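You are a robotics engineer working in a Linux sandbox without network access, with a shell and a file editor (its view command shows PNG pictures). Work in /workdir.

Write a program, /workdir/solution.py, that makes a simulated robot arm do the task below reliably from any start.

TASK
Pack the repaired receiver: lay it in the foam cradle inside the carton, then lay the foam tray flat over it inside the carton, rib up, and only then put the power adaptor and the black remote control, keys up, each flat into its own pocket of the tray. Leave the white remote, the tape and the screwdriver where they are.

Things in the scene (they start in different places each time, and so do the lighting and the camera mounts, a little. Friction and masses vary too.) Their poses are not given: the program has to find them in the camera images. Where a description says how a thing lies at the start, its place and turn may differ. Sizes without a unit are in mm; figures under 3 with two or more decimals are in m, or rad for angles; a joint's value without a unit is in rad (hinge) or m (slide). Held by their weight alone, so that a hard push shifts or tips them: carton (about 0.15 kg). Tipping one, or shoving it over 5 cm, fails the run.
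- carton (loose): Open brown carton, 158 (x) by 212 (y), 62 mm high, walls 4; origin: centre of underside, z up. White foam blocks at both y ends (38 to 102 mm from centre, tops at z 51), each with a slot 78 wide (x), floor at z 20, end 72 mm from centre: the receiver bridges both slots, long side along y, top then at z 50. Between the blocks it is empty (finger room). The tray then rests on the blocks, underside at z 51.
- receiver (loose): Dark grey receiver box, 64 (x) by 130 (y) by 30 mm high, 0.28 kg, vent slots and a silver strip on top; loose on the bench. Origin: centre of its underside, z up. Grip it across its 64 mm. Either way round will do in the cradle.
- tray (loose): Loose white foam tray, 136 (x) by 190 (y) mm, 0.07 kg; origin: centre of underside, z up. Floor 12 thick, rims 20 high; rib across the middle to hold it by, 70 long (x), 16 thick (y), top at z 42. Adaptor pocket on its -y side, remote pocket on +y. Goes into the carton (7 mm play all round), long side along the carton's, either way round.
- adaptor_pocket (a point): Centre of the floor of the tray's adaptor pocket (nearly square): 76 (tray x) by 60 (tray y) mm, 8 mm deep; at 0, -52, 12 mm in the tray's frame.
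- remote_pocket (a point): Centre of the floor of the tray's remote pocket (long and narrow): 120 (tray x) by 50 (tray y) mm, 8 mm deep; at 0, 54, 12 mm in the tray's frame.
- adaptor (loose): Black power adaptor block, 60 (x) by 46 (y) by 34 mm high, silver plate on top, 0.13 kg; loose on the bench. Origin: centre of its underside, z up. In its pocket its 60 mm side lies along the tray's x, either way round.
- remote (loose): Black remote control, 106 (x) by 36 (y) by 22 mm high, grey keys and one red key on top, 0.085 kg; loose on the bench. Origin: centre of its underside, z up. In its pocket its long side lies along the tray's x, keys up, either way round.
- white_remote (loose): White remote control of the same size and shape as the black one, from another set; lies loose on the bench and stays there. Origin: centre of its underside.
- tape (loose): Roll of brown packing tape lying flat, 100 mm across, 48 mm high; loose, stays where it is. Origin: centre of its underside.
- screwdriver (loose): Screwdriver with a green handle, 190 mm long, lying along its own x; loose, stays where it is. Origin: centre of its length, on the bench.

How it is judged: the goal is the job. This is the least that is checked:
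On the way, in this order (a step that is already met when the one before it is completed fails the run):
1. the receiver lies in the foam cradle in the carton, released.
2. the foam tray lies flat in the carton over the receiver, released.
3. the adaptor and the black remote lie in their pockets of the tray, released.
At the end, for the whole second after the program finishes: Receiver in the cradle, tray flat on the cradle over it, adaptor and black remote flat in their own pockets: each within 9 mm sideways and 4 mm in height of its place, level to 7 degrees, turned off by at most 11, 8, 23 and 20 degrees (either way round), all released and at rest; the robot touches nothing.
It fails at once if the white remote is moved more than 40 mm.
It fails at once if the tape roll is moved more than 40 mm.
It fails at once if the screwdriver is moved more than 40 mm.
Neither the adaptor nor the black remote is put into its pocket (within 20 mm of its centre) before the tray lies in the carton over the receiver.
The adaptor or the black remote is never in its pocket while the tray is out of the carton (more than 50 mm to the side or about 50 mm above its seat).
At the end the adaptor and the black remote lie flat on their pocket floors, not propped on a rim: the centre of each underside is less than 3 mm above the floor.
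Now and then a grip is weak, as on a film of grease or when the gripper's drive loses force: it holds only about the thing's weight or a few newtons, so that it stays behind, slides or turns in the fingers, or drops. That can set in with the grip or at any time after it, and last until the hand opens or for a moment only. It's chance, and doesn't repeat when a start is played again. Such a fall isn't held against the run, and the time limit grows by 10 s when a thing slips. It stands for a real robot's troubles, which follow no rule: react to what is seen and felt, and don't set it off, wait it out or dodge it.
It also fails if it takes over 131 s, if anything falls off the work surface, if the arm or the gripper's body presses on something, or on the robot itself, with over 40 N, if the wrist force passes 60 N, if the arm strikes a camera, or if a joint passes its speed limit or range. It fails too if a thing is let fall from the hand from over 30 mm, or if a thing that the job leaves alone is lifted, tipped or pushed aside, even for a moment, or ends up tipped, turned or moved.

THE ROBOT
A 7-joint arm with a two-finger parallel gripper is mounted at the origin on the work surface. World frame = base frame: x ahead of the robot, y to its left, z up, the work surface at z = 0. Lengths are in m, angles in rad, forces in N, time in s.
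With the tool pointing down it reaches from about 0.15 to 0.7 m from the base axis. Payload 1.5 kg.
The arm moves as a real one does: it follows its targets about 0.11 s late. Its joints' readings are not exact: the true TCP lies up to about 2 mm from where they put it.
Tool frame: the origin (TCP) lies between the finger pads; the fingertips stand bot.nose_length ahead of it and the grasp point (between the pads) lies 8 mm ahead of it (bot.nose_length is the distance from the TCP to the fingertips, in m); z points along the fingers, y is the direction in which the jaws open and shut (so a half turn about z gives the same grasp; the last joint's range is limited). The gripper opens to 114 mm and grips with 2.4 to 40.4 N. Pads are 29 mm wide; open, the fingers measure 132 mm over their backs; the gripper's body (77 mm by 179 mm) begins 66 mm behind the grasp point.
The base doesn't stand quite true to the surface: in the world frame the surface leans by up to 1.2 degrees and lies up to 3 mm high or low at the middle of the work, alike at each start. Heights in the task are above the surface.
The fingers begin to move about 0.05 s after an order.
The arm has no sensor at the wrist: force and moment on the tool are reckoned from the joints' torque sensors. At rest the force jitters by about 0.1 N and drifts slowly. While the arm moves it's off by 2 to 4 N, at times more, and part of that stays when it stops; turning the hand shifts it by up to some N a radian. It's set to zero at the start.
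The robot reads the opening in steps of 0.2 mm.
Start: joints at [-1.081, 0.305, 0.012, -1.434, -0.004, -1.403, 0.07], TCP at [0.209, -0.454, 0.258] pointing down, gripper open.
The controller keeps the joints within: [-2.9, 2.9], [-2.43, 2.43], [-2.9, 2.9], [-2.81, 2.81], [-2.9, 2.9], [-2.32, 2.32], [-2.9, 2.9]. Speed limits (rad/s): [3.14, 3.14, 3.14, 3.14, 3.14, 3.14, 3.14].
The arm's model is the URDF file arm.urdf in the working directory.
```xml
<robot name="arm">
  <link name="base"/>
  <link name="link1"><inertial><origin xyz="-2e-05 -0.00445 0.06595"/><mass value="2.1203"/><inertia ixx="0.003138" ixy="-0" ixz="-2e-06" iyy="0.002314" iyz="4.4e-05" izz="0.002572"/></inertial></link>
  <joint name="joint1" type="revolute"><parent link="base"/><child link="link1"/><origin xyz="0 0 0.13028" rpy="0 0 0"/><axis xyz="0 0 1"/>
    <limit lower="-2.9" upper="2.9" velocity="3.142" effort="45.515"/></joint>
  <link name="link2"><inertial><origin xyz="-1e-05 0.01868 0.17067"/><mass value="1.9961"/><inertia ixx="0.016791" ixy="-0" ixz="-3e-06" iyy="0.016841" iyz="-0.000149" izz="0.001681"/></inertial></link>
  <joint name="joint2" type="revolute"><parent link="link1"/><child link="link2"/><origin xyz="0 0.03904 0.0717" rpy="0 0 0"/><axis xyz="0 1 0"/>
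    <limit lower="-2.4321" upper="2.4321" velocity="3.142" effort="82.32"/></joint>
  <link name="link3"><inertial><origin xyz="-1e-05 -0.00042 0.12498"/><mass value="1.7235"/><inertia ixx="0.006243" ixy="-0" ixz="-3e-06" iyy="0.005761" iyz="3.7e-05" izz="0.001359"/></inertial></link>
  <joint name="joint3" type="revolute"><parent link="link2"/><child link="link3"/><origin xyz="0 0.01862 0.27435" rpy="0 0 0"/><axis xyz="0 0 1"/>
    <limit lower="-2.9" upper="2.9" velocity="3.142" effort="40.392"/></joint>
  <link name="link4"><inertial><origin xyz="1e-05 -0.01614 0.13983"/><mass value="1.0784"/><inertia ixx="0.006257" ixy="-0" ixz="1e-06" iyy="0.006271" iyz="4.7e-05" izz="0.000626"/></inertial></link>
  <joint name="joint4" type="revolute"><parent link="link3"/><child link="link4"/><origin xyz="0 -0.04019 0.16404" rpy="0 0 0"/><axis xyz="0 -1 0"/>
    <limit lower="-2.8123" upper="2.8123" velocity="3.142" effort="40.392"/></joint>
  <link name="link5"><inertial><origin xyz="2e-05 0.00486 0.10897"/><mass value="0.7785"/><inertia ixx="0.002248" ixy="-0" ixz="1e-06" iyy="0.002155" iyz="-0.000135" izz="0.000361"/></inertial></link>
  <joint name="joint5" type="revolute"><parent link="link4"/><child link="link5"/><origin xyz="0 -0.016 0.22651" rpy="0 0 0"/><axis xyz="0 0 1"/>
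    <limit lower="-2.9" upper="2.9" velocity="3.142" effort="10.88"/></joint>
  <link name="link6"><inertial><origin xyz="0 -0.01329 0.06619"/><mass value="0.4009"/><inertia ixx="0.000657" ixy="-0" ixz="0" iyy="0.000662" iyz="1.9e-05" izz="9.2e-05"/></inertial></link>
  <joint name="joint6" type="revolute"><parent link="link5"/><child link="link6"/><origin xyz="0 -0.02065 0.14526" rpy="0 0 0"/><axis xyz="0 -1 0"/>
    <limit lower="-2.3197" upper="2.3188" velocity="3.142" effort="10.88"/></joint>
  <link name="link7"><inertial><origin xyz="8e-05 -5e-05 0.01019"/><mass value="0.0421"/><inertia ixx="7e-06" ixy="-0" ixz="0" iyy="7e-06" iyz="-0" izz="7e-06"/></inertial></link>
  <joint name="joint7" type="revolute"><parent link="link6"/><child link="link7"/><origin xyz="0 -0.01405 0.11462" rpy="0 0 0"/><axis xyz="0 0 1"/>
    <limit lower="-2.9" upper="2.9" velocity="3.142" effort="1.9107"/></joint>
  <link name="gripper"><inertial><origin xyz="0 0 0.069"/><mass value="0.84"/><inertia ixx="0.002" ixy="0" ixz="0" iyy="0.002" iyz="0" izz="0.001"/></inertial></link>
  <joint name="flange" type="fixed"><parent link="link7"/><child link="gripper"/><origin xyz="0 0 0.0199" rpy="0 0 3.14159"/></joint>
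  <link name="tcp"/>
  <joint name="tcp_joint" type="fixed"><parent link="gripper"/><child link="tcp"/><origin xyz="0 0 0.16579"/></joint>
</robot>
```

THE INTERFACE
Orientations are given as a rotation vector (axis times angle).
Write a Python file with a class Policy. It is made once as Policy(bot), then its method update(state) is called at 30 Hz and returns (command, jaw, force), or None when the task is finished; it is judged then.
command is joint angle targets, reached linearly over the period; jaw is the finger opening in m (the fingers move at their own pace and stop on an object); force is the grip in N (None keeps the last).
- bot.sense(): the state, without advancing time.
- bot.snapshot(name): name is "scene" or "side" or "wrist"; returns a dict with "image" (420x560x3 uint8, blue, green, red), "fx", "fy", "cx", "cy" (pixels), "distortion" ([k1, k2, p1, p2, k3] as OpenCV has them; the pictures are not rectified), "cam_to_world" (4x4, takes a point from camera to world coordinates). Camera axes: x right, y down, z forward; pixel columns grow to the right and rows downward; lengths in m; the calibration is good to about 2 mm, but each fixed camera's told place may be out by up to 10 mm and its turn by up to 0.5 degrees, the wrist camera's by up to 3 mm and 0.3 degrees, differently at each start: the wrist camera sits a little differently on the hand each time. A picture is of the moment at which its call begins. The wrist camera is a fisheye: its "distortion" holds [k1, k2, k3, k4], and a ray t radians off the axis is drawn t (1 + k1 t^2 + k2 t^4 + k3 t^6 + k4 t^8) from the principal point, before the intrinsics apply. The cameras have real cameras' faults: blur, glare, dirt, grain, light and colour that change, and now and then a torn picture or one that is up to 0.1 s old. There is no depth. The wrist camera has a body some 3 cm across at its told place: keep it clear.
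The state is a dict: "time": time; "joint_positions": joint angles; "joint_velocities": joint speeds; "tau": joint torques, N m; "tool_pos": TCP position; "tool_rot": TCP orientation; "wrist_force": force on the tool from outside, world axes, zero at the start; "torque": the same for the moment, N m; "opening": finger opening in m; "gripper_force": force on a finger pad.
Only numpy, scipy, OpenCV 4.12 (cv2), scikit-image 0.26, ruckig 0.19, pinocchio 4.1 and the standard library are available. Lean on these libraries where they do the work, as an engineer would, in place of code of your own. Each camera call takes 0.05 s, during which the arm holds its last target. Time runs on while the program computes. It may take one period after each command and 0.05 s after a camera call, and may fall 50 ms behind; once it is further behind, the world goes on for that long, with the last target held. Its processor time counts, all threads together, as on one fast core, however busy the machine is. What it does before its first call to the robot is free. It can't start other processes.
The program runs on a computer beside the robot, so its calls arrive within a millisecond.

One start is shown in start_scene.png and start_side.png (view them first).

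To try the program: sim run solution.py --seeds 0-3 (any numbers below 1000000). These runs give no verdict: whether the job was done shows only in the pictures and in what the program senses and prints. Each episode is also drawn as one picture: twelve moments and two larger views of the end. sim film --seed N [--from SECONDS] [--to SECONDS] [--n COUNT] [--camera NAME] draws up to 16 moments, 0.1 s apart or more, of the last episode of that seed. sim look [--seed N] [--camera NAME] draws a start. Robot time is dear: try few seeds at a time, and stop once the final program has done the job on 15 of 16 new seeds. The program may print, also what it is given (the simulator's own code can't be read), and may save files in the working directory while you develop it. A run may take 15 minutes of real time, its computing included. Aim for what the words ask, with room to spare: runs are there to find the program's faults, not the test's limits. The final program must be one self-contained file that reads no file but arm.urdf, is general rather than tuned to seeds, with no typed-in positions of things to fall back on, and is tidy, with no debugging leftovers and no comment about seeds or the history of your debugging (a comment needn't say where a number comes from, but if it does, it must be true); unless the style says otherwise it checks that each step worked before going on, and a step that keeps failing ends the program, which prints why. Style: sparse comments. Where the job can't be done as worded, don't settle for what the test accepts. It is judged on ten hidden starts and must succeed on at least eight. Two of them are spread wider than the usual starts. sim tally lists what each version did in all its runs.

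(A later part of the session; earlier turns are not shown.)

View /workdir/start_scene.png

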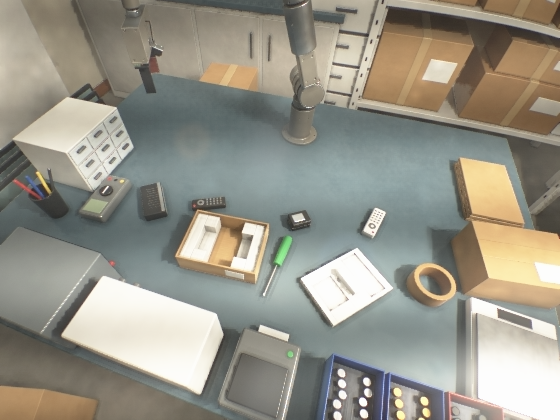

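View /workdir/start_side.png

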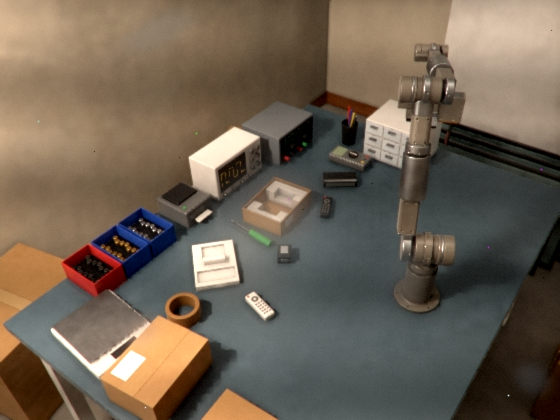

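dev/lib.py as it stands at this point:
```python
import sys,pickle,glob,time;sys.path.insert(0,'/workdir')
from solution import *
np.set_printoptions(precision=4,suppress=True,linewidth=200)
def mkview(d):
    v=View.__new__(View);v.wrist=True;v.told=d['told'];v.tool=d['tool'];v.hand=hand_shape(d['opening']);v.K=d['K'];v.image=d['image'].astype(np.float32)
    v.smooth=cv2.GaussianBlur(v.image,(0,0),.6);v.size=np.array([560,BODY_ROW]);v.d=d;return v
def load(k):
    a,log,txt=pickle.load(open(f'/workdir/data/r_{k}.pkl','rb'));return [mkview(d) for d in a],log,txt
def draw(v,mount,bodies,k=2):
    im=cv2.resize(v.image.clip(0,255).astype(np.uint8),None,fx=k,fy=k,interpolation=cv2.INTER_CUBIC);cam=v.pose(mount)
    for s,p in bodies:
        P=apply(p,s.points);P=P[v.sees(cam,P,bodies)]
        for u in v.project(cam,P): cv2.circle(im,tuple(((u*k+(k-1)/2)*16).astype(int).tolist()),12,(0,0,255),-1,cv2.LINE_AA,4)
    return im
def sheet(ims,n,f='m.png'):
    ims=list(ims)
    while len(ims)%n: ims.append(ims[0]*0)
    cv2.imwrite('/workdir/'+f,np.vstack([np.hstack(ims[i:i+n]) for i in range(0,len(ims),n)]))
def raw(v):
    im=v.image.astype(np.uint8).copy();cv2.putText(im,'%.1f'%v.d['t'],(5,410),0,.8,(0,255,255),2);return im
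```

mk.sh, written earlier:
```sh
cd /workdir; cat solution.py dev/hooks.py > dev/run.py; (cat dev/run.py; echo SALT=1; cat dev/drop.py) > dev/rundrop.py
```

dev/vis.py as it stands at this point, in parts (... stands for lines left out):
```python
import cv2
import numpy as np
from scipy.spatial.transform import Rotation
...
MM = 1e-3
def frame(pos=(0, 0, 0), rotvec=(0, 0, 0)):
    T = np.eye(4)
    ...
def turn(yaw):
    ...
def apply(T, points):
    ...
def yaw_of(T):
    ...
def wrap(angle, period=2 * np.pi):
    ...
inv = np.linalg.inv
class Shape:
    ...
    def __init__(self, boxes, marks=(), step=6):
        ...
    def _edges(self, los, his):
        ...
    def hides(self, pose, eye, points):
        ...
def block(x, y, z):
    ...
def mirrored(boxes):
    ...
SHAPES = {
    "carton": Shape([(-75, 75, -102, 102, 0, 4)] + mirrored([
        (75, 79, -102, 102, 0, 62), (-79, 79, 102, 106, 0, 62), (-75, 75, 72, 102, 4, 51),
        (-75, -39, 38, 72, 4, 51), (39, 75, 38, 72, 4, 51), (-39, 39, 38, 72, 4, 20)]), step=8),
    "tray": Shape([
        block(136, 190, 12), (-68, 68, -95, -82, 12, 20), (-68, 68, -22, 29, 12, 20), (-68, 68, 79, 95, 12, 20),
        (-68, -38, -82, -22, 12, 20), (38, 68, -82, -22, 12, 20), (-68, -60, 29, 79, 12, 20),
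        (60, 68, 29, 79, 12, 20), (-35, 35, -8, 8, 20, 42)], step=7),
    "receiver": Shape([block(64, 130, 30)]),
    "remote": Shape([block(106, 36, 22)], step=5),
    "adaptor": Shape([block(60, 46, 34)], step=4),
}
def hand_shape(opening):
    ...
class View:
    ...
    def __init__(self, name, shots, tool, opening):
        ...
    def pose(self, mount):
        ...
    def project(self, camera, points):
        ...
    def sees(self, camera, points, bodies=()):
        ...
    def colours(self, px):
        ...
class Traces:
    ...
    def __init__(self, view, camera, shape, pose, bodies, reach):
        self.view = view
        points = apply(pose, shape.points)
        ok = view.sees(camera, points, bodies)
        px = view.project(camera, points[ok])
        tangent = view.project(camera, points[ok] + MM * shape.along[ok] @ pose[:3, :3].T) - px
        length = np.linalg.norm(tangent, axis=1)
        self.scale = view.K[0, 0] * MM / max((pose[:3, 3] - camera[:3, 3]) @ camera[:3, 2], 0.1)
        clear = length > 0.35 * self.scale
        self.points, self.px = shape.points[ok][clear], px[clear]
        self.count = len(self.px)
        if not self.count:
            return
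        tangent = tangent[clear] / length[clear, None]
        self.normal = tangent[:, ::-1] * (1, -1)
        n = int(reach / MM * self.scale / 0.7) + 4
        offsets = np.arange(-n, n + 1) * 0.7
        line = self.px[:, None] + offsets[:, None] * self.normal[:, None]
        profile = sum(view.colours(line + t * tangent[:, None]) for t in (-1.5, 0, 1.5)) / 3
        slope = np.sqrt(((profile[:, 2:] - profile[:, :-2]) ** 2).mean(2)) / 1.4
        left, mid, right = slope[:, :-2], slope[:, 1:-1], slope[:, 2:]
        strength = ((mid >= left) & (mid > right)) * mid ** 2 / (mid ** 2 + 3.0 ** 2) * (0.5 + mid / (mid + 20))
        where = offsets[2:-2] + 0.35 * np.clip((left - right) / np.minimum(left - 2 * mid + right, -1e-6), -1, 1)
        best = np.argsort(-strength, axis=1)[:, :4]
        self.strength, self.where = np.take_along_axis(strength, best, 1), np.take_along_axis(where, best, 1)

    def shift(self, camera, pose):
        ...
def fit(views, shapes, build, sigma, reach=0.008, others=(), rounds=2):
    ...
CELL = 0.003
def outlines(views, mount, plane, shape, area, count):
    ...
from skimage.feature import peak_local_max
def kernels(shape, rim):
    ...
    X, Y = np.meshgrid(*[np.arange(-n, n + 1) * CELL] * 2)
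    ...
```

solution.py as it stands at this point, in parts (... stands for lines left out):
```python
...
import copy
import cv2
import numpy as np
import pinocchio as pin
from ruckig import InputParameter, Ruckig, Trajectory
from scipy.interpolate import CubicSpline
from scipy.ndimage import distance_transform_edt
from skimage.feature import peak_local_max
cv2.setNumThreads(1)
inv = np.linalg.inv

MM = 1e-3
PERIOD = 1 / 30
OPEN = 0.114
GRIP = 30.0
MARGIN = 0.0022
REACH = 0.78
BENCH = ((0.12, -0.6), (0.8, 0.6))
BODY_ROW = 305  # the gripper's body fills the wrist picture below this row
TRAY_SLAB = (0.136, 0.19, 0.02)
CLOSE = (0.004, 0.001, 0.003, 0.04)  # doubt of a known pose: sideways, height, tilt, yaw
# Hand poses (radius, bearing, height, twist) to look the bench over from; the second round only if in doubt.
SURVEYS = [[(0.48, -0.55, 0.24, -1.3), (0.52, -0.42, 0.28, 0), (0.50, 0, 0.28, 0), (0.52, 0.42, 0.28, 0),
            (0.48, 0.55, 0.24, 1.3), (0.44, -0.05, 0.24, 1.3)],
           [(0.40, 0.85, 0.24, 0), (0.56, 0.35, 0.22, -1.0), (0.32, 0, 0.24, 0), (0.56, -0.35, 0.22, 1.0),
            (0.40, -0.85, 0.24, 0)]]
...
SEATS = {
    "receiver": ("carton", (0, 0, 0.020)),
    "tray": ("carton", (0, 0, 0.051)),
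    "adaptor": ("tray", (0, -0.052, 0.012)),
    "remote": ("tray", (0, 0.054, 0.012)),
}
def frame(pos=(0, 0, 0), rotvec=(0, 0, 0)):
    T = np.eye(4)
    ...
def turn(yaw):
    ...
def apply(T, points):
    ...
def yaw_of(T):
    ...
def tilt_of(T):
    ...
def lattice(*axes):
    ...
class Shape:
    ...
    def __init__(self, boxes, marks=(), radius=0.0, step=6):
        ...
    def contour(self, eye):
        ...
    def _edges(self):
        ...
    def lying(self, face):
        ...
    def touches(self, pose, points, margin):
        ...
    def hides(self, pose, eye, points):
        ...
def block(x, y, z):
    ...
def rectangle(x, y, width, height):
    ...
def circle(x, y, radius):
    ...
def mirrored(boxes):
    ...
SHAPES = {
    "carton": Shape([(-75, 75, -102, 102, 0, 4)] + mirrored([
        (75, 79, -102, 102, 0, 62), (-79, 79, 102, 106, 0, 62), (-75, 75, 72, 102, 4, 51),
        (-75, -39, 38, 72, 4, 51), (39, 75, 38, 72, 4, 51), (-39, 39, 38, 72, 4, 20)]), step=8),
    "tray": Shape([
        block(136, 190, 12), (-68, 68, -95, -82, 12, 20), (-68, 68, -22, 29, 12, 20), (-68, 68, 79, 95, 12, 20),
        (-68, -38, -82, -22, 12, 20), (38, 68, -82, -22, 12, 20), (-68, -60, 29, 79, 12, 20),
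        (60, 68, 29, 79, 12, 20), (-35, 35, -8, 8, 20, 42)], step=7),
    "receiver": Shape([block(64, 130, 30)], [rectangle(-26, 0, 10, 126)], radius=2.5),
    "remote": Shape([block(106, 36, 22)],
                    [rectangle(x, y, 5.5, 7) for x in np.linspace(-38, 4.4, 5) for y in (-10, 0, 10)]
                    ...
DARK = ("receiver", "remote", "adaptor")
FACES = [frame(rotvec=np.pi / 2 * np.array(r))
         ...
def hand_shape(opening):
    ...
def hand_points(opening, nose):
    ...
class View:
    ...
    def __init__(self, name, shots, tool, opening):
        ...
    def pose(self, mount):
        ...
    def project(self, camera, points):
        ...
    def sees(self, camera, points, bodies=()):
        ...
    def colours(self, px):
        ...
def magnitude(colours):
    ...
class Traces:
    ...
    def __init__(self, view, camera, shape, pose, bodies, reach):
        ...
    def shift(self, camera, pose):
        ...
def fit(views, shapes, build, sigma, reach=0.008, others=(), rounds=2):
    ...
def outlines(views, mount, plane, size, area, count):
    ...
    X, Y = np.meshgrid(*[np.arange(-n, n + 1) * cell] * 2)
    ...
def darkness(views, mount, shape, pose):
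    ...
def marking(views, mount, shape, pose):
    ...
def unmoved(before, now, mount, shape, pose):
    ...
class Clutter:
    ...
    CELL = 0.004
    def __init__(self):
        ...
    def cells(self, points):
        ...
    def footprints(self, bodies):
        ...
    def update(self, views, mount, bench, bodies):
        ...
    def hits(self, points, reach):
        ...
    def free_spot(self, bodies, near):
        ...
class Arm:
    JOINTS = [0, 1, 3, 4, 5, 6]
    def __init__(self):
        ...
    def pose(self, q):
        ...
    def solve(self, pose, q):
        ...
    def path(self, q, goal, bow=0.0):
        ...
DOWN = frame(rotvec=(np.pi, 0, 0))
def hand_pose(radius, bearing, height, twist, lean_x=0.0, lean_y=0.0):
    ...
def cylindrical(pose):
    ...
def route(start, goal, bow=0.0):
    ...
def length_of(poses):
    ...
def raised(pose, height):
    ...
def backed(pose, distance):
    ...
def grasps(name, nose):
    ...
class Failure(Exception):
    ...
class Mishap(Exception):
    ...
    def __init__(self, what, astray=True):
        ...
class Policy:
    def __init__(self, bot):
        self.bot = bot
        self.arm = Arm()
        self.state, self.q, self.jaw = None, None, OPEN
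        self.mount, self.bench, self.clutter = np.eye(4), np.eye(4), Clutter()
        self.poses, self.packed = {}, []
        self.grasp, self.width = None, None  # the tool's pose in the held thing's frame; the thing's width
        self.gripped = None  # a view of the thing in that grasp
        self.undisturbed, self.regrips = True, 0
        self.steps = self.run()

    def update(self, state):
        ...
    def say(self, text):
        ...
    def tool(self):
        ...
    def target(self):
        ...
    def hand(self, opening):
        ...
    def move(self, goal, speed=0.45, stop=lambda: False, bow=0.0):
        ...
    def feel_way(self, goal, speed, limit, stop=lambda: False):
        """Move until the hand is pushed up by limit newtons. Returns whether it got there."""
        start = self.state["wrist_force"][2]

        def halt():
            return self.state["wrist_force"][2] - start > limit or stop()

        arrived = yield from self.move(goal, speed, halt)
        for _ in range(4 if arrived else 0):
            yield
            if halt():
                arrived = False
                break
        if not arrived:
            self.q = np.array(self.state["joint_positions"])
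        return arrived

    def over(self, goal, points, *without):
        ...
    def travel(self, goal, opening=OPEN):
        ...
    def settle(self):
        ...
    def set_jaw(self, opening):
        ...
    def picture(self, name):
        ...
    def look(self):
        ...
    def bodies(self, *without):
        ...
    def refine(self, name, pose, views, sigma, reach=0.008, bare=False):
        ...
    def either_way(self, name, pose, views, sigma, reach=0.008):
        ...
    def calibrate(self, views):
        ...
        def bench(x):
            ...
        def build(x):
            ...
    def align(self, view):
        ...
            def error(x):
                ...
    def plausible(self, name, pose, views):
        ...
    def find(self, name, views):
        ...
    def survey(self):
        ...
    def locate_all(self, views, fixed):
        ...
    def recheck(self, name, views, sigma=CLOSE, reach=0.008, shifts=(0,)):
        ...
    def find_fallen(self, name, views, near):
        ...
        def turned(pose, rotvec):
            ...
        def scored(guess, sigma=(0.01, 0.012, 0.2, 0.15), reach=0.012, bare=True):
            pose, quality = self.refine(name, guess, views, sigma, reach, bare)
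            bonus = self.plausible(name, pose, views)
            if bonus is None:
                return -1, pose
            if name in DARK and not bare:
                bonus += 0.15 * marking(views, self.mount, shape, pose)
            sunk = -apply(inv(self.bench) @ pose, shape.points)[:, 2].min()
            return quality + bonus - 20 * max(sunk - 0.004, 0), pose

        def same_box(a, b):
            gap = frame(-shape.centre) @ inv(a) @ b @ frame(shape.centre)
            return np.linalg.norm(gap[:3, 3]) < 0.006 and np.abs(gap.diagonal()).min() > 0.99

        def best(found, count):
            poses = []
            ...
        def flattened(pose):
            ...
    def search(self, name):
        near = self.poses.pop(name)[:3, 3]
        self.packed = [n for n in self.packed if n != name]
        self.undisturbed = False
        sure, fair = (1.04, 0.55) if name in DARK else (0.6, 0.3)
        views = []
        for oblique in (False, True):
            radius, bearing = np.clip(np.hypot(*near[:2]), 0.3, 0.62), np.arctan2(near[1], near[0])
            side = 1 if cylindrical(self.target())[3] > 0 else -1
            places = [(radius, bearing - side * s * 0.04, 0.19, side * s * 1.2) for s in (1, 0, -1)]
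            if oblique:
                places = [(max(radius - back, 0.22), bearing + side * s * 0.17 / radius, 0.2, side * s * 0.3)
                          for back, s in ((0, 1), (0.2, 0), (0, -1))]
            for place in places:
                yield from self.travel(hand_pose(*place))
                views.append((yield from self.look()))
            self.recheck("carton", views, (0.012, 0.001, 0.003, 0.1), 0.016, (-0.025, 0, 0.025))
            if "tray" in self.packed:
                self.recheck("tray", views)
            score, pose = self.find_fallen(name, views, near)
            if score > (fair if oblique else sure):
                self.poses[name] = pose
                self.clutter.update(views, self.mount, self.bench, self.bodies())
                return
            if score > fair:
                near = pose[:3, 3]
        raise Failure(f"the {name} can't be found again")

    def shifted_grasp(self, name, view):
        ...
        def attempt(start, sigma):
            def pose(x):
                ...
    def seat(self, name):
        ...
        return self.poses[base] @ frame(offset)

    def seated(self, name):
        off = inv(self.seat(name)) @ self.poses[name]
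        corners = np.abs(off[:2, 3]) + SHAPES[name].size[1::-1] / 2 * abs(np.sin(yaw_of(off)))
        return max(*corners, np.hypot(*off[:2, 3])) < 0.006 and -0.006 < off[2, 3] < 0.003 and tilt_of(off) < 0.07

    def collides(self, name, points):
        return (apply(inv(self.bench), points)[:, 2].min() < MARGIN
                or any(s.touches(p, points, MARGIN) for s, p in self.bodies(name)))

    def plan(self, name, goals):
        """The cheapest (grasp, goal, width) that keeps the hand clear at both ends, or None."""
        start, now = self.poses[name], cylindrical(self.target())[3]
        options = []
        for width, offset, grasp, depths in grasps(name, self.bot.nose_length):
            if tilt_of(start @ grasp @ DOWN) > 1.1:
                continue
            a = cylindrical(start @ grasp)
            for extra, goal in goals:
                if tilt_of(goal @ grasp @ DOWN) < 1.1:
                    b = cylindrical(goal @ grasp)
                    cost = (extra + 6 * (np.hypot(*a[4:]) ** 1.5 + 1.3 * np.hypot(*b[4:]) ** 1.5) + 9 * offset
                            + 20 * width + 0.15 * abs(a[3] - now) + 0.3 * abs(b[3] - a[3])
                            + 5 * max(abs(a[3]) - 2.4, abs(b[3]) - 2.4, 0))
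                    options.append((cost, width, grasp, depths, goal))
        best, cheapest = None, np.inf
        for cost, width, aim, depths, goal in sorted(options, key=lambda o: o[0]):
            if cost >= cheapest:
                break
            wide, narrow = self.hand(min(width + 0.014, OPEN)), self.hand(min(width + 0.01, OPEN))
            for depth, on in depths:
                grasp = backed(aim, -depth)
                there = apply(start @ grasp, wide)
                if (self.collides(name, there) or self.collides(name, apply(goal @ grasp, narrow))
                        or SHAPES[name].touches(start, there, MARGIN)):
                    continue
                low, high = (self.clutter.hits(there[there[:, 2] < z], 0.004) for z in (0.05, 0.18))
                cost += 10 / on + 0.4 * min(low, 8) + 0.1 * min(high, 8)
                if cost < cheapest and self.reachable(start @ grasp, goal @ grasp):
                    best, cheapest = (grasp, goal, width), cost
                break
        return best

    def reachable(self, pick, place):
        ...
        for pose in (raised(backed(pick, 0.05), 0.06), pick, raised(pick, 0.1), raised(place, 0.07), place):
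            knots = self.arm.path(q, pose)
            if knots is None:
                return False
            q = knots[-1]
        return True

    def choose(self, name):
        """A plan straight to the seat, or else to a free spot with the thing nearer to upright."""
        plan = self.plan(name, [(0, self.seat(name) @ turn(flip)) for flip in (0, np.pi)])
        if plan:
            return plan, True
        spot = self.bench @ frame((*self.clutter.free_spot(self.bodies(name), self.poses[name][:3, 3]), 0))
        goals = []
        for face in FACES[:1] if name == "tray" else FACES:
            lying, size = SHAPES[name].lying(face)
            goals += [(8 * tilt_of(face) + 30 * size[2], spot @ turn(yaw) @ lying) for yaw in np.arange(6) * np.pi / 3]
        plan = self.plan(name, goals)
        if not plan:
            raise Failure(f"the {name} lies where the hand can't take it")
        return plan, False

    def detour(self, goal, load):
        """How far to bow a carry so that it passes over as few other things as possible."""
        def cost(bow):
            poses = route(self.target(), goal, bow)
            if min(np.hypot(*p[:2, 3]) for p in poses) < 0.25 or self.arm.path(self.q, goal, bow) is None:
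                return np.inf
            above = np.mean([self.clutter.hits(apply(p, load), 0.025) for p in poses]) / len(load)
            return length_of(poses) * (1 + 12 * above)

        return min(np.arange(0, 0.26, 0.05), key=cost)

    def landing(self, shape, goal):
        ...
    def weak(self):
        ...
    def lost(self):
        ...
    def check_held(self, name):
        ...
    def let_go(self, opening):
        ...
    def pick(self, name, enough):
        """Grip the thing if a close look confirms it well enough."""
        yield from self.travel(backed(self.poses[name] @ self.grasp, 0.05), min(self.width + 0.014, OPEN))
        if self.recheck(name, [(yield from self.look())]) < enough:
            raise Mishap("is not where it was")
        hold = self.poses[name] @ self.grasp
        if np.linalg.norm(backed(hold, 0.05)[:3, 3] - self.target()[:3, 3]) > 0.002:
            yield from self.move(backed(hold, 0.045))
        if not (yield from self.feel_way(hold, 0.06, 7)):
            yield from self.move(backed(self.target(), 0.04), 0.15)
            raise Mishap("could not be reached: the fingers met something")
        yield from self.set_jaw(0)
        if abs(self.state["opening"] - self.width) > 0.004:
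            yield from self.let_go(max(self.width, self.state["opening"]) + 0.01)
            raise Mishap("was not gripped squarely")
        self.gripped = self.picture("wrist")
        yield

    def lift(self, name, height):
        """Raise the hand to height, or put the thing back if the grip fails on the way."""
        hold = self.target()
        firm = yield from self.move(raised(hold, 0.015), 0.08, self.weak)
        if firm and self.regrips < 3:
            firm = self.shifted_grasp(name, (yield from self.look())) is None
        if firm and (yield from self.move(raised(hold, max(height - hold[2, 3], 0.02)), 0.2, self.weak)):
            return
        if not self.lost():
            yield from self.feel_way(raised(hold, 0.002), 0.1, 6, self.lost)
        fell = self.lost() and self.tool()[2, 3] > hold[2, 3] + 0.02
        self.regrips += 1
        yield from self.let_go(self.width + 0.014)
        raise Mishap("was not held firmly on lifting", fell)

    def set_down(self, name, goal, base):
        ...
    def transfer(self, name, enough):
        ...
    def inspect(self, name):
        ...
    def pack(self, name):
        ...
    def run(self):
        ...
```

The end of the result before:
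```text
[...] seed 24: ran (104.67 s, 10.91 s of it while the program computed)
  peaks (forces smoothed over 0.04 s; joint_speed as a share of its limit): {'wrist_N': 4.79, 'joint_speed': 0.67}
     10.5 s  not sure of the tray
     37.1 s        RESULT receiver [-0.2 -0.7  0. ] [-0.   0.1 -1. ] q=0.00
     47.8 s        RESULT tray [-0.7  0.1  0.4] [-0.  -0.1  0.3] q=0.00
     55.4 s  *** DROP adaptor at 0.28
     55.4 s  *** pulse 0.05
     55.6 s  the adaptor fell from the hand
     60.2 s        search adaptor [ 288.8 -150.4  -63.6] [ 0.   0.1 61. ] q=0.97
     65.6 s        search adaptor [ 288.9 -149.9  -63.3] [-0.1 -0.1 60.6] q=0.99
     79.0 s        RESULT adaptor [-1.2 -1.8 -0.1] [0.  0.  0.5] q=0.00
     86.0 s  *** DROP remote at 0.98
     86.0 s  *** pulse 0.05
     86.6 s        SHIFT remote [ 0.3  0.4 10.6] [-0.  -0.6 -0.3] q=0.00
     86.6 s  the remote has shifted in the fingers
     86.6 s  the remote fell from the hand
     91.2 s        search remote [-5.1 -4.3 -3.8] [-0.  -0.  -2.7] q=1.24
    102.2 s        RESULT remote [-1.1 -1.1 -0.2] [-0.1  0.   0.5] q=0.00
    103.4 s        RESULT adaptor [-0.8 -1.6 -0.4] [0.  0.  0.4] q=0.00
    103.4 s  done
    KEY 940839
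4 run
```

```bash
cd /workdir && cat > dev/t14.py <<'EOF'
from lib import *
ims=[]
for k,a,b,n in ((939863,66,86,9),(931103,0,40,99),(940839,0,11,99)):
    V,log,txt=load(k)
    vs=[v for v in V if a<v.d['t']<b]
    if k==931103: vs=vs[-7:]
    if k==940839: vs=vs[1:7]
    ims+=[raw(v)[:320] for v in vs[:n]]
    for im,v in zip(ims[::-1],vs[:n][::-1]): cv2.putText(im,f'{k} {v.d["t"]:.1f}',(3,15),0,.5,(0,255,255),1)
sheet(ims,4)
EOF
python3 -c "import sys;sys.path.insert(0,'dev');exec(open('dev/t14.py').read())"
```

View /workdir/m.png

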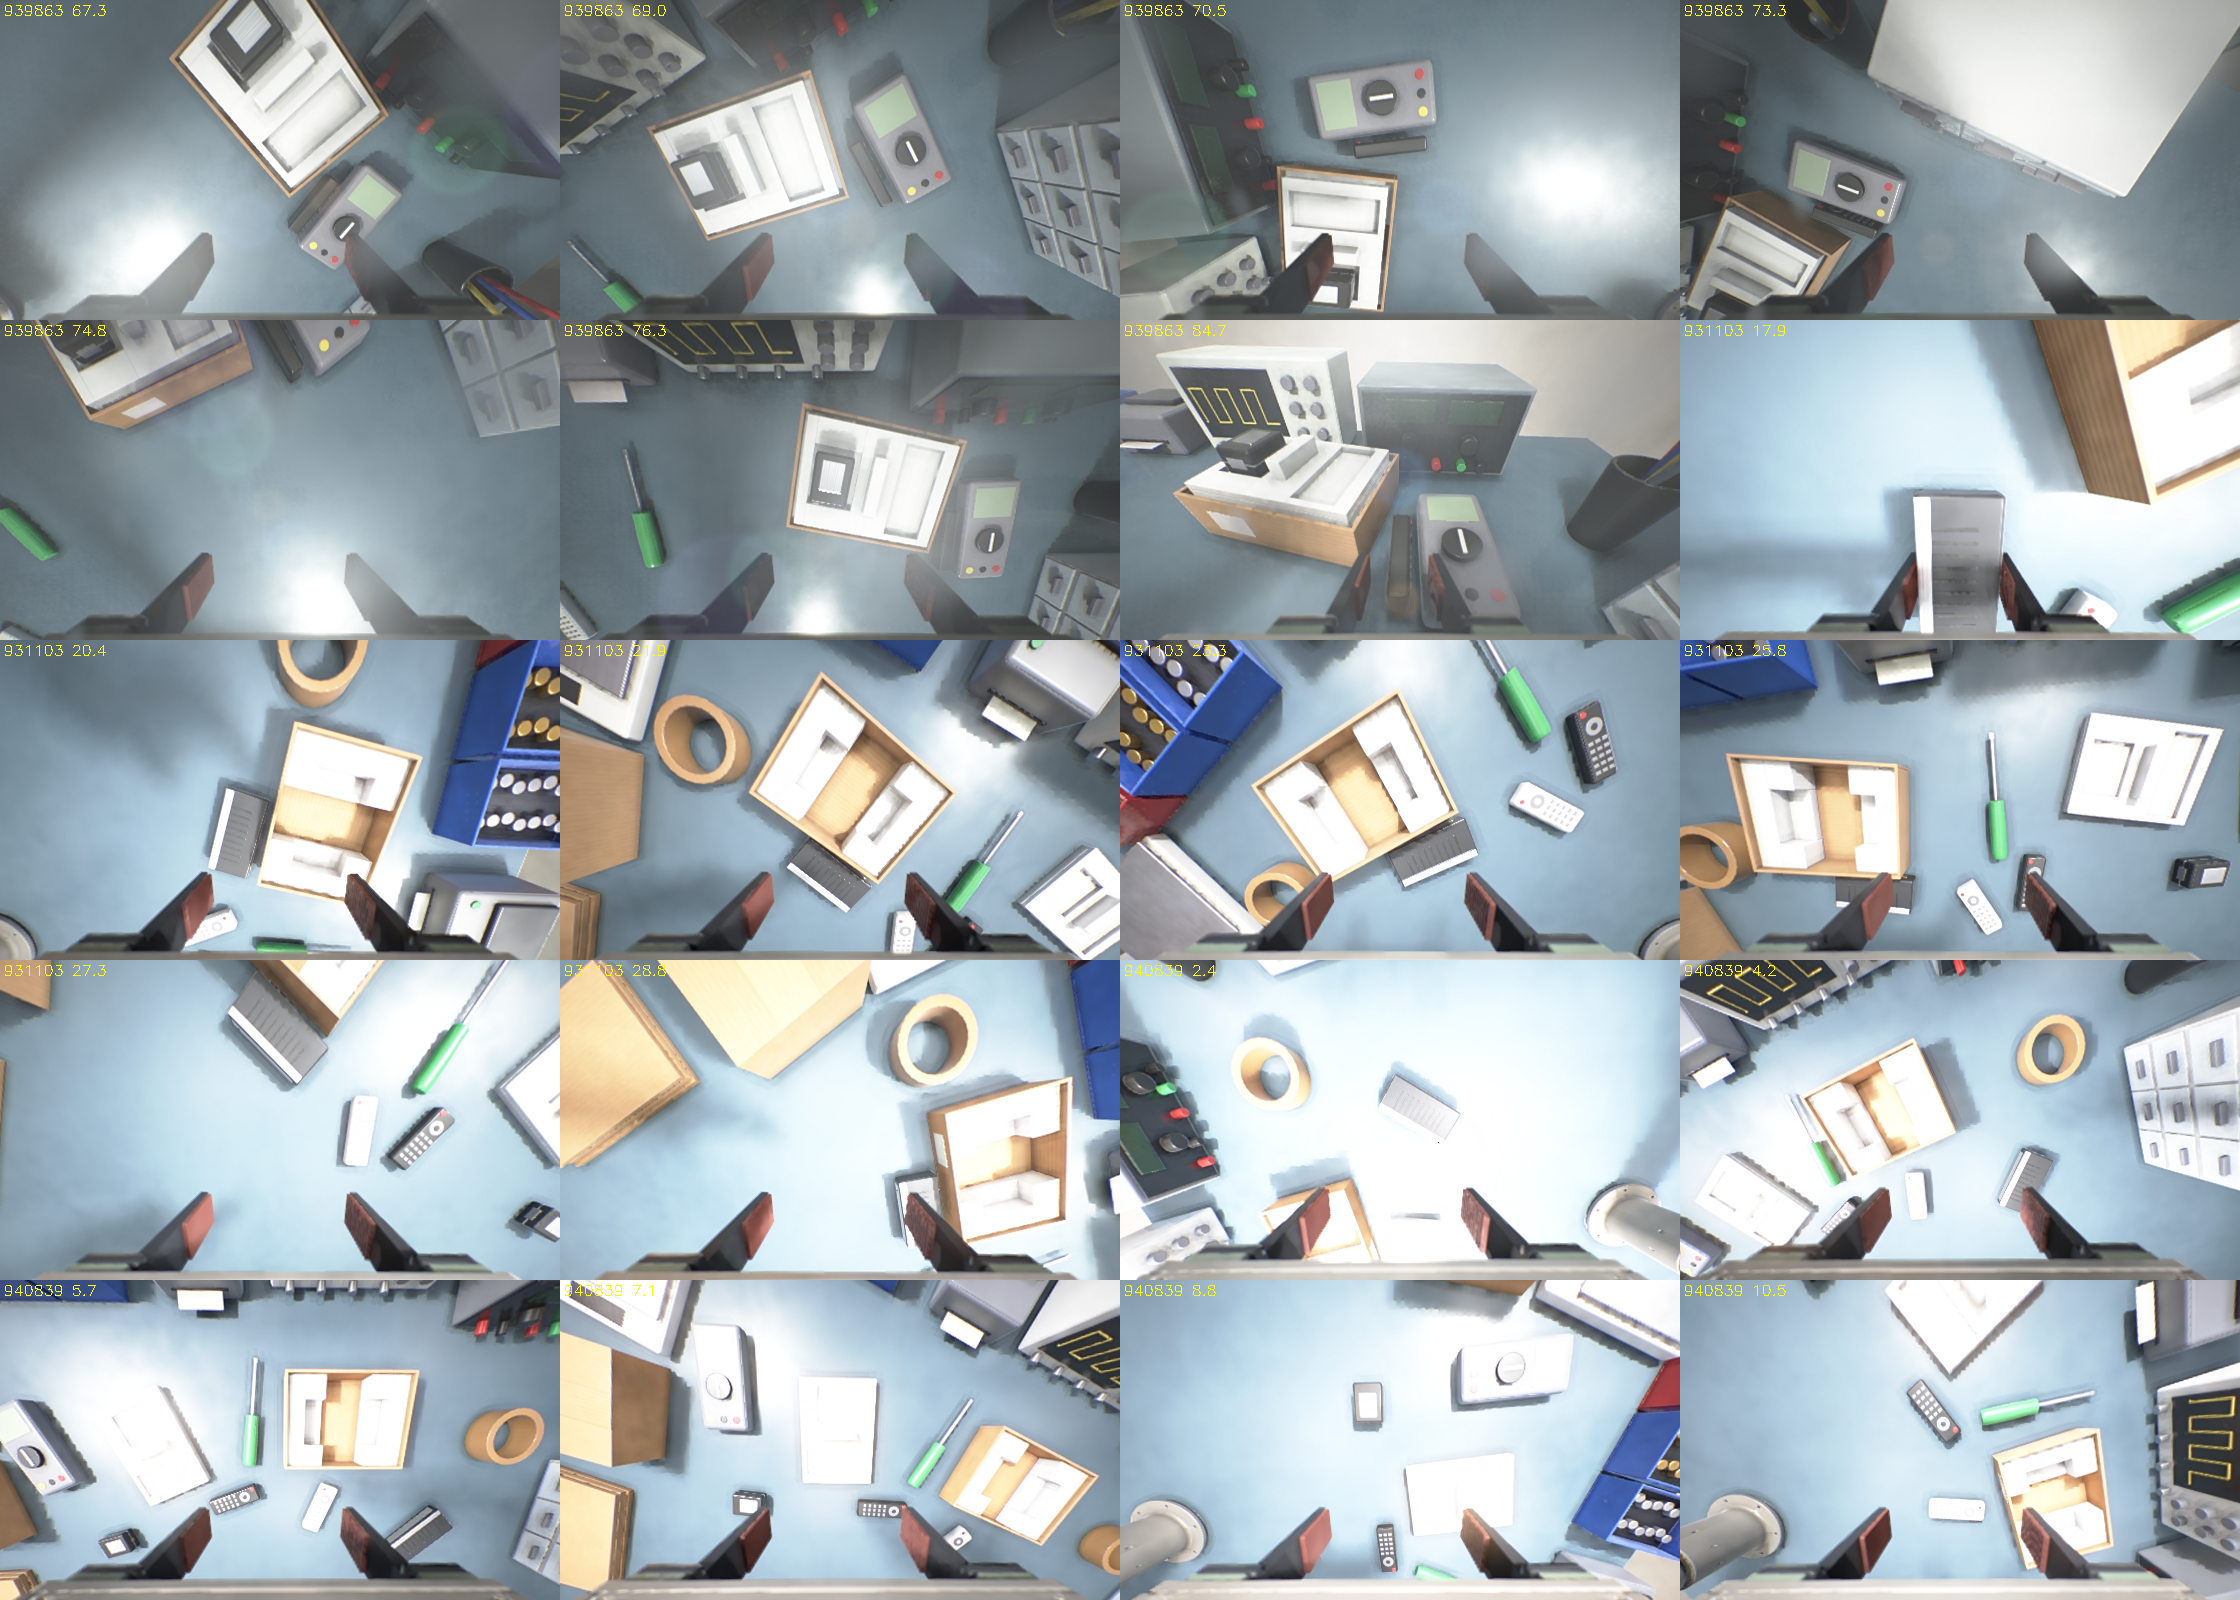

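```bash
cd /workdir && python3 - <<'EOF'
s=open('solution.py').read()
def rep(a,b):
    global s
    assert s.count(a)==1,a
    s=s.replace(a,b)
rep('''        """Move until the hand is pushed up by limit newtons. Returns whether it got there."""
        start = self.state["wrist_force"][2]

        def halt():
            return self.state["wrist_force"][2] - start > limit or stop()
''','''        """Move until the hand is pushed up or back by limit newtons. Returns whether it got there."""
        start, back = np.array(self.state["wrist_force"]), self.target()[:3, 3] - goal[:3, 3]
        back /= np.linalg.norm(back) + 1e-6

        def halt():
            push = self.state["wrist_force"] - start
            return max(push[2], push @ back) > limit or stop()
''')
rep('''            sunk = -apply(inv(self.bench) @ pose, shape.points)[:, 2].min()
            return quality + bonus - 20 * max(sunk - 0.004, 0), pose
''','''            points = apply(pose, shape.points)
            height = apply(inv(self.bench), points)[:, 2].min()
            afloat = height > 0.007 and not any(s.touches(p, points, 0.005) for s, p in self.bodies(name))
            return quality + bonus - 0.1 * afloat + 20 * min(height + 0.004, 0), pose
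''')
rep('''                places = [(max(radius - back, 0.22), bearing + side * s * 0.17 / radius, 0.2, side * s * 0.3)
                          for back, s in ((0, 1), (0.2, 0), (0, -1))]
''','''                edge = 0.38 / radius
                places = [(max(radius - back, 0.22), np.clip(bearing + side * s * 0.17 / radius, -edge, edge), 0.24,
                           side * s * 0.3) for back, s in ((0, 1), (0.19, 0), (0, -1))]
''')
rep("self.grasp, self.width = None, None  # the tool's pose in the held thing's frame; the thing's width",
    "self.grasp, self.width = None, None  # the tool's pose in the held thing's frame; the thing's width\n        self.room = ROOM")
rep("MARGIN = 0.0022\n","MARGIN = 0.0022\nROOM = 0.014  # how much wider than a thing the fingers open to take it\n")
rep('''    def collides(self, name, points):
        return (apply(inv(self.bench), points)[:, 2].min() < MARGIN
                or any(s.touches(p, points, MARGIN) for s, p in self.bodies(name)))
''','''    def collides(self, name, points):
        return (apply(inv(self.bench), points)[:, 2].min() < MARGIN
                or any(s.touches(p, points, MARGIN * (self.room == ROOM)) for s, p in self.bodies(name)))
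''')
rep("self.hand(min(width + 0.014, OPEN)), self","self.hand(min(width + self.room, OPEN)), self")
rep("0.05), min(self.width + 0.014, OPEN))","0.05), min(self.width + self.room, OPEN))")
rep("self.let_go(self.width + 0.014)","self.let_go(self.width + self.room)")
a=s.index("    def choose(");b=s.index("    def detour(")
s=s[:a]+'''    def choose(self, name):
        """A plan straight to the seat, or else to a free spot with the thing nearer to upright."""
        seats = [(0, self.seat(name) @ turn(flip)) for flip in (0, np.pi)]
        spot = self.bench @ frame((*self.clutter.free_spot(self.bodies(name), self.poses[name][:3, 3]), 0))
        spots = []
        for face in FACES if name in DARK else FACES[:1]:
            lying, size = SHAPES[name].lying(face)
            spots += [(8 * tilt_of(face) + 30 * size[2], spot @ turn(yaw) @ lying) for yaw in np.arange(6) * np.pi / 3]
        for room in (ROOM, 0.005):
            self.room = room
            for goals in (seats, spots):
                plan = self.plan(name, goals)
                if plan:
                    return plan, goals is seats
        raise Failure(f"the {name} lies where the hand can't take it")

'''+s[b:]
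open('solution.py','w').write(s)
EOF
awk 'length>120' solution.py
python3 -c "import sys;sys.path.insert(0,'dev');exec(open('dev/t12.py').read())" | cut -c1-110
cat > dev/t16.py <<'EOF'
from lib import *
class B: nose_length=.019
for k,n,a,b in ((931103,'receiver',20,29),(939863,'remote',66,77),(939863,'remote',87,99)):
    V,log,txt=load(k);vs=[v for v in V if a<v.d['t']<b];P=Policy(B);v=vs[-1];P.mount=v.d['mount'];P.bench=v.d['bench'];P.poses=dict(v.d['poses'])
    P.q=[q for st,q,j in log if st['time']<b][-1]
    sc,p=P.find_fallen(n,vs,np.mean([u.tool[:3,3] for u in vs[:3]],0));P.poses[n]=p;print(sc,p[2],len(vs))
    P.clutter.update(vs,P.mount,P.bench,P.bodies());t=time.time()
    (g,goal,w),d=P.choose(n);print(P.room,w,d,g[:3,3],tilt_of(p@g@DOWN),time.time()-t)
EOF
python3 -c "import sys;sys.path.insert(0,'dev');exec(open('dev/t16.py').read())"
```

```text
927705 13 tray 0.39 off=[ 1.3 -3.3 11.5] up=[-0. -0.  1.] zc=83.4 2.3s
927705 29 remote 0.87 off=[-172.6  -64.2  -42.2] up=[-0.    0.01 -1.  ] zc=10.2 2.3s
941910 10 receiver 1.19 off=[-3.6  0.1  0.2] up=[-0.01 -0.01  1.  ] zc=35.2 4.1s
941910 23 adaptor 1.15 off=[ -71.  -121.5  -64.5] up=[0.01 0.01 1.  ] zc=15.9 2.4s
926747 23 adaptor 1.12 off=[-0.6  3.3  1.6] up=[-0.   -0.01  1.  ] zc=81.7 3.1s
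926747 33 remote 1.20 off=[-3.1 10.8  1.8] up=[-0.01 -0.    1.  ] zc=77.2 3.0s
952564 13 tray 0.78 off=[ 66.3 350.6 -38.1] up=[0.18 0.   0.98] zc=33.6 3.8s
952564 24 adaptor 1.24 off=[ -31.9 -306.5  -63.1] up=[ 0.01 -0.    1.  ] zc=16.4 4.2s
952564 30 adaptor 1.22 off=[-0.3 -0.5 -0.8] up=[0.01 0.01 1.  ] zc=78.9 2.3s
954957 9 receiver 1.13 off=[  8.5 -21.6  12.4] up=[-0.04  0.47  0.88] zc=45.7 3.6s
954957 26 remote 1.14 off=[ 9.3 -2.2  3.2] up=[ 0.12 -0.02  0.99] zc=78.3 2.6s
938072 10 receiver 1.22 off=[-2.  -2.  -2.3] up=[-0.   -0.01  1.  ] zc=32.7 3.7s
938072 26 remote 1.28 off=[ 6.2  4.7 -2.8] up=[-0.   -0.01  1.  ] zc=71.6 2.2s
937140 18 adaptor 1.18 off=[-3.7 -3.3 -3. ] up=[0.01 0.   1.  ] zc=77.3 2.4s
937140 24 remote 1.27 off=[-6.9  5.8 -2.7] up=[-0.01 -0.    1.  ] zc=71.4 3.6s
939863 13 tray 0.85 off=[  51.8 -273.1  -37.5] up=[-0.   -0.14  0.99] zc=34.5 3.7s
939863 26 remote 0.89 off=[ 65.1 100.5 -41. ] up=[-0.    0.01 -1.  ] zc=11.7 2.4s
939863 33 remote 0.81 off=[ 62.5 104.2 -45.6] up=[ 0.   -1.    0.01] zc=17.5 3.1s
939863 40 remote 0.83 off=[ 62.6 103.9 -45.7] up=[ 0.   -1.    0.01] zc=17.0 3.0s
939863 47 remote 0.82 off=[ 62.6 104.3 -45.2] up=[ 0.   -1.    0.01] zc=17.4 2.7s
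942648 19 adaptor 1.14 off=[-109.4  136.2  -65.2] up=[0.   0.01 1.  ] zc=15.6 2.8s
942648 28 remote 0.77 off=[   1.8 -202.6  -50. ] up=[ 0.05  0.98 -0.2 ] zc=12.0 2.4s
942648 34 remote 0.95 off=[  -0.4 -203.2  -47.2] up=[ 0.    1.   -0.01] zc=17.1 2.9s
935207 16 tray 0.79 off=[1.6 8.8 6.3] up=[-0.   -0.05  1.  ] zc=78.1 2.6s
935207 29 remote 0.95 off=[ 13.  -73.5  20.6] up=[-0.96 -0.26  0.1 ] zc=84.9 2.3s
935207 33 remote 1.22 off=[-78.7 116.  -63.7] up=[0.01 0.01 1.  ] zc=9.9 2.6s
929522 11 receiver 1.20 off=[0.5 6.9 0.8] up=[-0.   -0.01  1.  ] zc=35.8 3.0s
929522 28 remote 1.23 off=[ -25.3 -252.4  -64.9] up=[0.01 0.   1.  ] zc=9.8 2.4s
920309 18 adaptor 1.13 off=[ 3.2 -8.3  2.9] up=[ 0.04 -0.13  0.99] zc=82.9 4.1s
920309 30 remote 1.20 off=[ 7.3 -3.   2.9] up=[0.   0.01 1.  ] zc=77.3 2.5s
1.0933076761641394 [0.0052 0.0078 1.     0.0008] 6
0.005 0.064 True [-0.      0.      0.0245] 0.009441393469338352 2.2750284671783447
0.6758716787481502 [ 0.004   1.     -0.0061  0.0178] 6
0.014 0.106 False [0.     0.0095 0.011 ] 0.0073415031705914595 1.5531470775604248
0.6484008195734786 [ 0.0026  0.178  -0.984   0.0271] 6
0.014 0.106 False [0.     0.0057 0.001 ] 0.34468255555919103 1.4819762706756592
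```

```bash
cd /workdir && python3 - <<'EOF'
s=open('solution.py').read()
def rep(a,b):
    global s
    assert s.count(a)==1,a
    s=s.replace(a,b)
rep('''            afloat = height > 0.007 and not any(s.touches(p, points, 0.005) for s, p in self.bodies(name))
            return quality + bonus - 0.1 * afloat + 20 * min(height + 0.004, 0), pose
''','''            beside, inside = (any(s.touches(p, points, m) for s, p in self.bodies(name)) for m in (0.005, -0.005))
            afloat = height > 0.007 and not beside
            return quality + bonus - 0.1 * afloat - 0.2 * inside + 20 * min(height + 0.004, 0), pose
''')
open('solution.py','w').write(s)
EOF
awk 'length>120' solution.py
python3 -c "import sys;sys.path.insert(0,'dev');exec(open('dev/t12.py').read())" | cut -c1-110
```

```text
927705 13 tray 0.39 off=[ 1.4 -0.1 15.6] up=[-0.   -0.01  1.  ] zc=87.5 2.3s
927705 29 remote 0.87 off=[-172.6  -64.2  -42.2] up=[-0.    0.01 -1.  ] zc=10.2 2.2s
941910 10 receiver 1.19 off=[-3.6  0.1  0.2] up=[-0.01 -0.01  1.  ] zc=35.2 2.9s
941910 23 adaptor 1.15 off=[ -71.  -121.5  -64.5] up=[0.01 0.01 1.  ] zc=15.9 2.7s
926747 23 adaptor 1.12 off=[-0.6  3.3  1.6] up=[-0.   -0.01  1.  ] zc=81.7 2.7s
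926747 33 remote 1.20 off=[-3.1 10.8  1.8] up=[-0.01 -0.    1.  ] zc=77.2 2.2s
952564 13 tray 0.78 off=[ 66.3 350.6 -38.1] up=[0.18 0.   0.98] zc=33.6 2.8s
952564 24 adaptor 1.24 off=[ -31.9 -306.5  -63.1] up=[ 0.01 -0.    1.  ] zc=16.4 2.5s
952564 30 adaptor 1.22 off=[-0.2 -0.5 -1.2] up=[0.01 0.01 1.  ] zc=78.5 2.3s
954957 9 receiver 0.70 off=[ 42.4 -34.9  22.3] up=[0.   0.14 0.99] zc=57.1 3.1s
954957 26 remote 1.14 off=[ 9.  -2.2  2.8] up=[ 0.11 -0.02  0.99] zc=77.9 2.3s
938072 10 receiver 1.22 off=[-2.  -2.  -1.8] up=[-0.   -0.01  1.  ] zc=33.2 3.0s
938072 26 remote 1.28 off=[ 6.2  4.7 -2.7] up=[-0.   -0.01  1.  ] zc=71.6 2.4s
937140 18 adaptor 1.17 off=[-3.7 -3.3 -2.7] up=[0.01 0.   1.  ] zc=77.6 2.6s
937140 24 remote 1.27 off=[-6.9  5.8 -2.7] up=[-0.01 -0.    1.  ] zc=71.4 2.2s
939863 13 tray 0.85 off=[  51.8 -273.1  -37.5] up=[-0.   -0.14  0.99] zc=34.5 2.4s
939863 26 remote 0.89 off=[ 65.1 100.5 -41. ] up=[-0.    0.01 -1.  ] zc=11.7 2.4s
939863 33 remote 0.81 off=[ 62.5 104.2 -45.6] up=[ 0.   -1.    0.01] zc=17.5 2.8s
939863 40 remote 0.83 off=[ 62.6 103.9 -45.7] up=[ 0.   -1.    0.01] zc=17.0 2.5s
939863 47 remote 0.82 off=[ 62.6 104.3 -45.2] up=[ 0.   -1.    0.01] zc=17.4 2.6s
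942648 19 adaptor 1.14 off=[-109.4  136.2  -65.2] up=[0.   0.01 1.  ] zc=15.6 2.5s
942648 28 remote 0.77 off=[   1.8 -202.6  -50. ] up=[ 0.05  0.98 -0.2 ] zc=12.0 2.4s
942648 34 remote 0.95 off=[  -0.4 -203.2  -47.2] up=[ 0.    1.   -0.01] zc=17.1 2.3s
935207 16 tray 0.79 off=[1.6 8.8 6.3] up=[-0.   -0.05  1.  ] zc=78.1 3.0s
935207 29 remote 1.20 off=[-79.3 116.2 -64. ] up=[0.01 0.01 1.  ] zc=10.2 3.3s
935207 33 remote 1.22 off=[-78.7 116.  -63.7] up=[0.01 0.01 1.  ] zc=9.9 2.7s
929522 11 receiver 1.20 off=[0.5 6.9 0.8] up=[-0.   -0.01  1.  ] zc=35.8 3.3s
929522 28 remote 1.23 off=[ -25.3 -252.4  -64.9] up=[0.01 0.   1.  ] zc=9.8 2.4s
920309 18 adaptor 1.13 off=[ 3.3 -8.3  2.9] up=[ 0.04 -0.13  0.99] zc=82.9 2.6s
920309 30 remote 1.20 off=[ 7.3 -3.   2.8] up=[0.   0.01 1.  ] zc=77.3 2.5s
```

```bash
cd /workdir && python3 - <<'EOF'
s=open('solution.py').read()
a=s.index("            if name in DARK and not bare:");b=s.index("        def same_box")
s=s[:a]+'''            points = apply(pose, shape.points)
            height = apply(inv(self.bench), points)[:, 2].min()
            if not bare:
                beside, inside = (any(s.touches(p, points, m) for s, p in self.bodies(name)) for m in (0.005, -0.005))
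                bonus -= 0.1 * (height > 0.007 and not beside) + 0.15 * inside
                if name in DARK:
                    bonus += 0.15 * marking(views, self.mount, shape, pose)
            return quality + bonus + 20 * min(height + 0.004, 0), pose

'''+s[b:]
open('solution.py','w').write(s)
EOF
awk 'length>120' solution.py
python3 -c "import sys;sys.path.insert(0,'dev');exec(open('dev/t12.py').read())" | cut -c1-110 | awk '{printf "%s %s %s %s | ", $1,$2,$3,$4} END{print ""}'; sh dev/mk.sh; sim run dev/rundrop.py --seeds 23,25,26 > out.txt; grep -v -e recheck -e "in place" -e printed -e drawn out.txt
```

```text
927705 13 tray 0.39 | 927705 29 remote 0.87 | 941910 10 receiver 1.19 | 941910 23 adaptor 1.15 | 926747 23 adaptor 1.12 | 926747 33 remote 1.20 | 952564 13 tray 0.78 | 952564 24 adaptor 1.24 | 952564 30 adaptor 1.22 | 954957 9 receiver 1.13 | 954957 26 remote 1.14 | 938072 10 receiver 1.22 | 938072 26 remote 1.28 | 937140 18 adaptor 1.18 | 937140 24 remote 1.27 | 939863 13 tray 0.85 | 939863 26 remote 0.89 | 939863 33 remote 0.81 | 939863 40 remote 0.83 | 939863 47 remote 0.82 | 942648 19 adaptor 1.14 | 942648 28 remote 0.77 | 942648 34 remote 0.95 | 935207 16 tray 0.79 | 935207 29 remote 1.20 | 935207 33 remote 1.22 | 929522 11 receiver 1.20 | 929522 28 remote 1.23 | 920309 18 adaptor 1.13 | 920309 30 remote 1.20 | 
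seed 23: ran (107.58 s, 10.27 s of it while the program computed)
  peaks (forces smoothed over 0.04 s; joint_speed as a share of its limit): {'wrist_N': 4.12, 'joint_speed': 0.66}
     20.2 s  *** DROP receiver at 0.19
     20.2 s  *** pulse 0.2
     20.5 s  the receiver fell from the hand
     24.6 s        search receiver [109.4  41.6  17.9] [-0.   0.   0.1] q=0.92
     29.9 s        search receiver [125.5  51.7 -19.9] [-0.2  0.  -4.6] q=1.09
     29.9 s        plan receiver seat=False w=0.064 [ -0. -67.  38.] tilt=1.05
     57.1 s        RESULT receiver [ 0.8 -1.7 -0.1] [0.  0.  0.2] q=0.00
     68.5 s        RESULT tray [0.1 0.2 0. ] [ 0.1 -0.   0.3] q=0.00
     76.2 s  *** DROP adaptor at 0.37
     76.2 s  *** pulse 0.2
     76.6 s  the adaptor fell from the hand
     80.5 s        search adaptor [ 89.9 313.4 -63.6] [-0.   0.1 -3.4] q=1.13
     93.0 s        RESULT adaptor [-0.9 -1.3 -0.1] [0.  0.  0.1] q=0.00
    105.0 s        RESULT remote [-0.9 -0.6 -1.1] [-0.   0.1  0.7] q=0.00
    106.2 s        RESULT adaptor [-1.3 -0.8 -0.4] [ 0.   0.  -0.3] q=0.00
    106.2 s  done
    KEY 931103
seed 25: ran (83.71 s, 4.59 s of it while the program computed)
  peaks (forces smoothed over 0.04 s; joint_speed as a share of its limit): {'wrist_N': 5.01, 'joint_speed': 0.67}
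     24.9 s        RESULT receiver [ 1.2 -1.5  0.2] [ 0.  -0.   0.3] q=0.00
     31.2 s  *** DROP tray at 0.55
     31.2 s  *** pulse 0.2
     31.6 s  the tray fell from the hand
     35.9 s        search tray [24.6 86.4 12. ] [ 0.  -0.  -2.2] q=0.86
     45.6 s        RESULT tray [ 0.4 -0.8 -0.3] [0.  0.  0.5] q=0.00
     52.3 s  *** DROP adaptor at 0.26
     52.3 s  *** pulse 0.05
     52.5 s  the adaptor fell from the hand
     56.5 s        search adaptor [ 59.4 218.5 -63.8] [  0.   -0.1 108.7] q=1.07
     69.2 s        RESULT adaptor [-1.8 -0.9 -0.5] [0. 0. 0.] q=0.00
     81.3 s        RESULT remote [-0.8 -1.  -0.4] [-0.   0.   0.9] q=0.00
     82.4 s        RESULT adaptor [-1.9 -1.  -0.7] [-0.   0.   0.3] q=0.00
     82.4 s  done
    KEY 932844
seed 26: ran (94.55 s, 10.33 s of it while the program computed)
  peaks (forces smoothed over 0.04 s; joint_speed as a share of its limit): {'wrist_N': 4.39, 'joint_speed': 0.66}
     19.8 s  the receiver was not held firmly on lifting
     32.8 s        RESULT receiver [-1.7 -2.6 -0.3] [0.  0.  0.8] q=0.00
     40.6 s  *** DROP tray at 0.93
     40.6 s  *** pulse 0.2
     41.4 s        SHIFT tray [-0.1 -0.4 25.2] [-0.  -3.  -1.6] q=0.00
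     41.4 s  the tray has shifted in the fingers
     41.4 s  the tray fell from the hand
     46.0 s        search tray [-2.6  1.3 -0.8] [0.  0.  1.5] q=0.78
     46.0 s        RESULT tray [-2.6  1.3 -0.8] [0.  0.  1.5] q=0.00
     58.3 s        RESULT adaptor [-1.4  1.  -0.7] [-0.1  0.   0.4] q=0.00
     65.5 s  *** DROP remote at 0.18
     65.5 s  *** pulse 0.05
     65.8 s  the remote fell from the hand
     70.1 s        search remote [-274.  -461.9  -46.3] [ 89.2 -13.3 -13.2] q=0.97
     75.8 s        search remote [-277.2 -461.1  -44.8] [ 89.1 -13.6 -13.8] q=0.86
     75.8 s        plan remote seat=True w=0.106 [ -0. -14.  35.] tilt=0.52
     92.1 s        RESULT remote [ 0.6  0.9 -0.5] [-0.  -0.   0.4] q=0.00
     93.2 s        RESULT adaptor [-0.8  0.3 -0.9] [-0.1  0.  -0.1] q=0.00
     93.2 s  done
    KEY 937570
3 run
```

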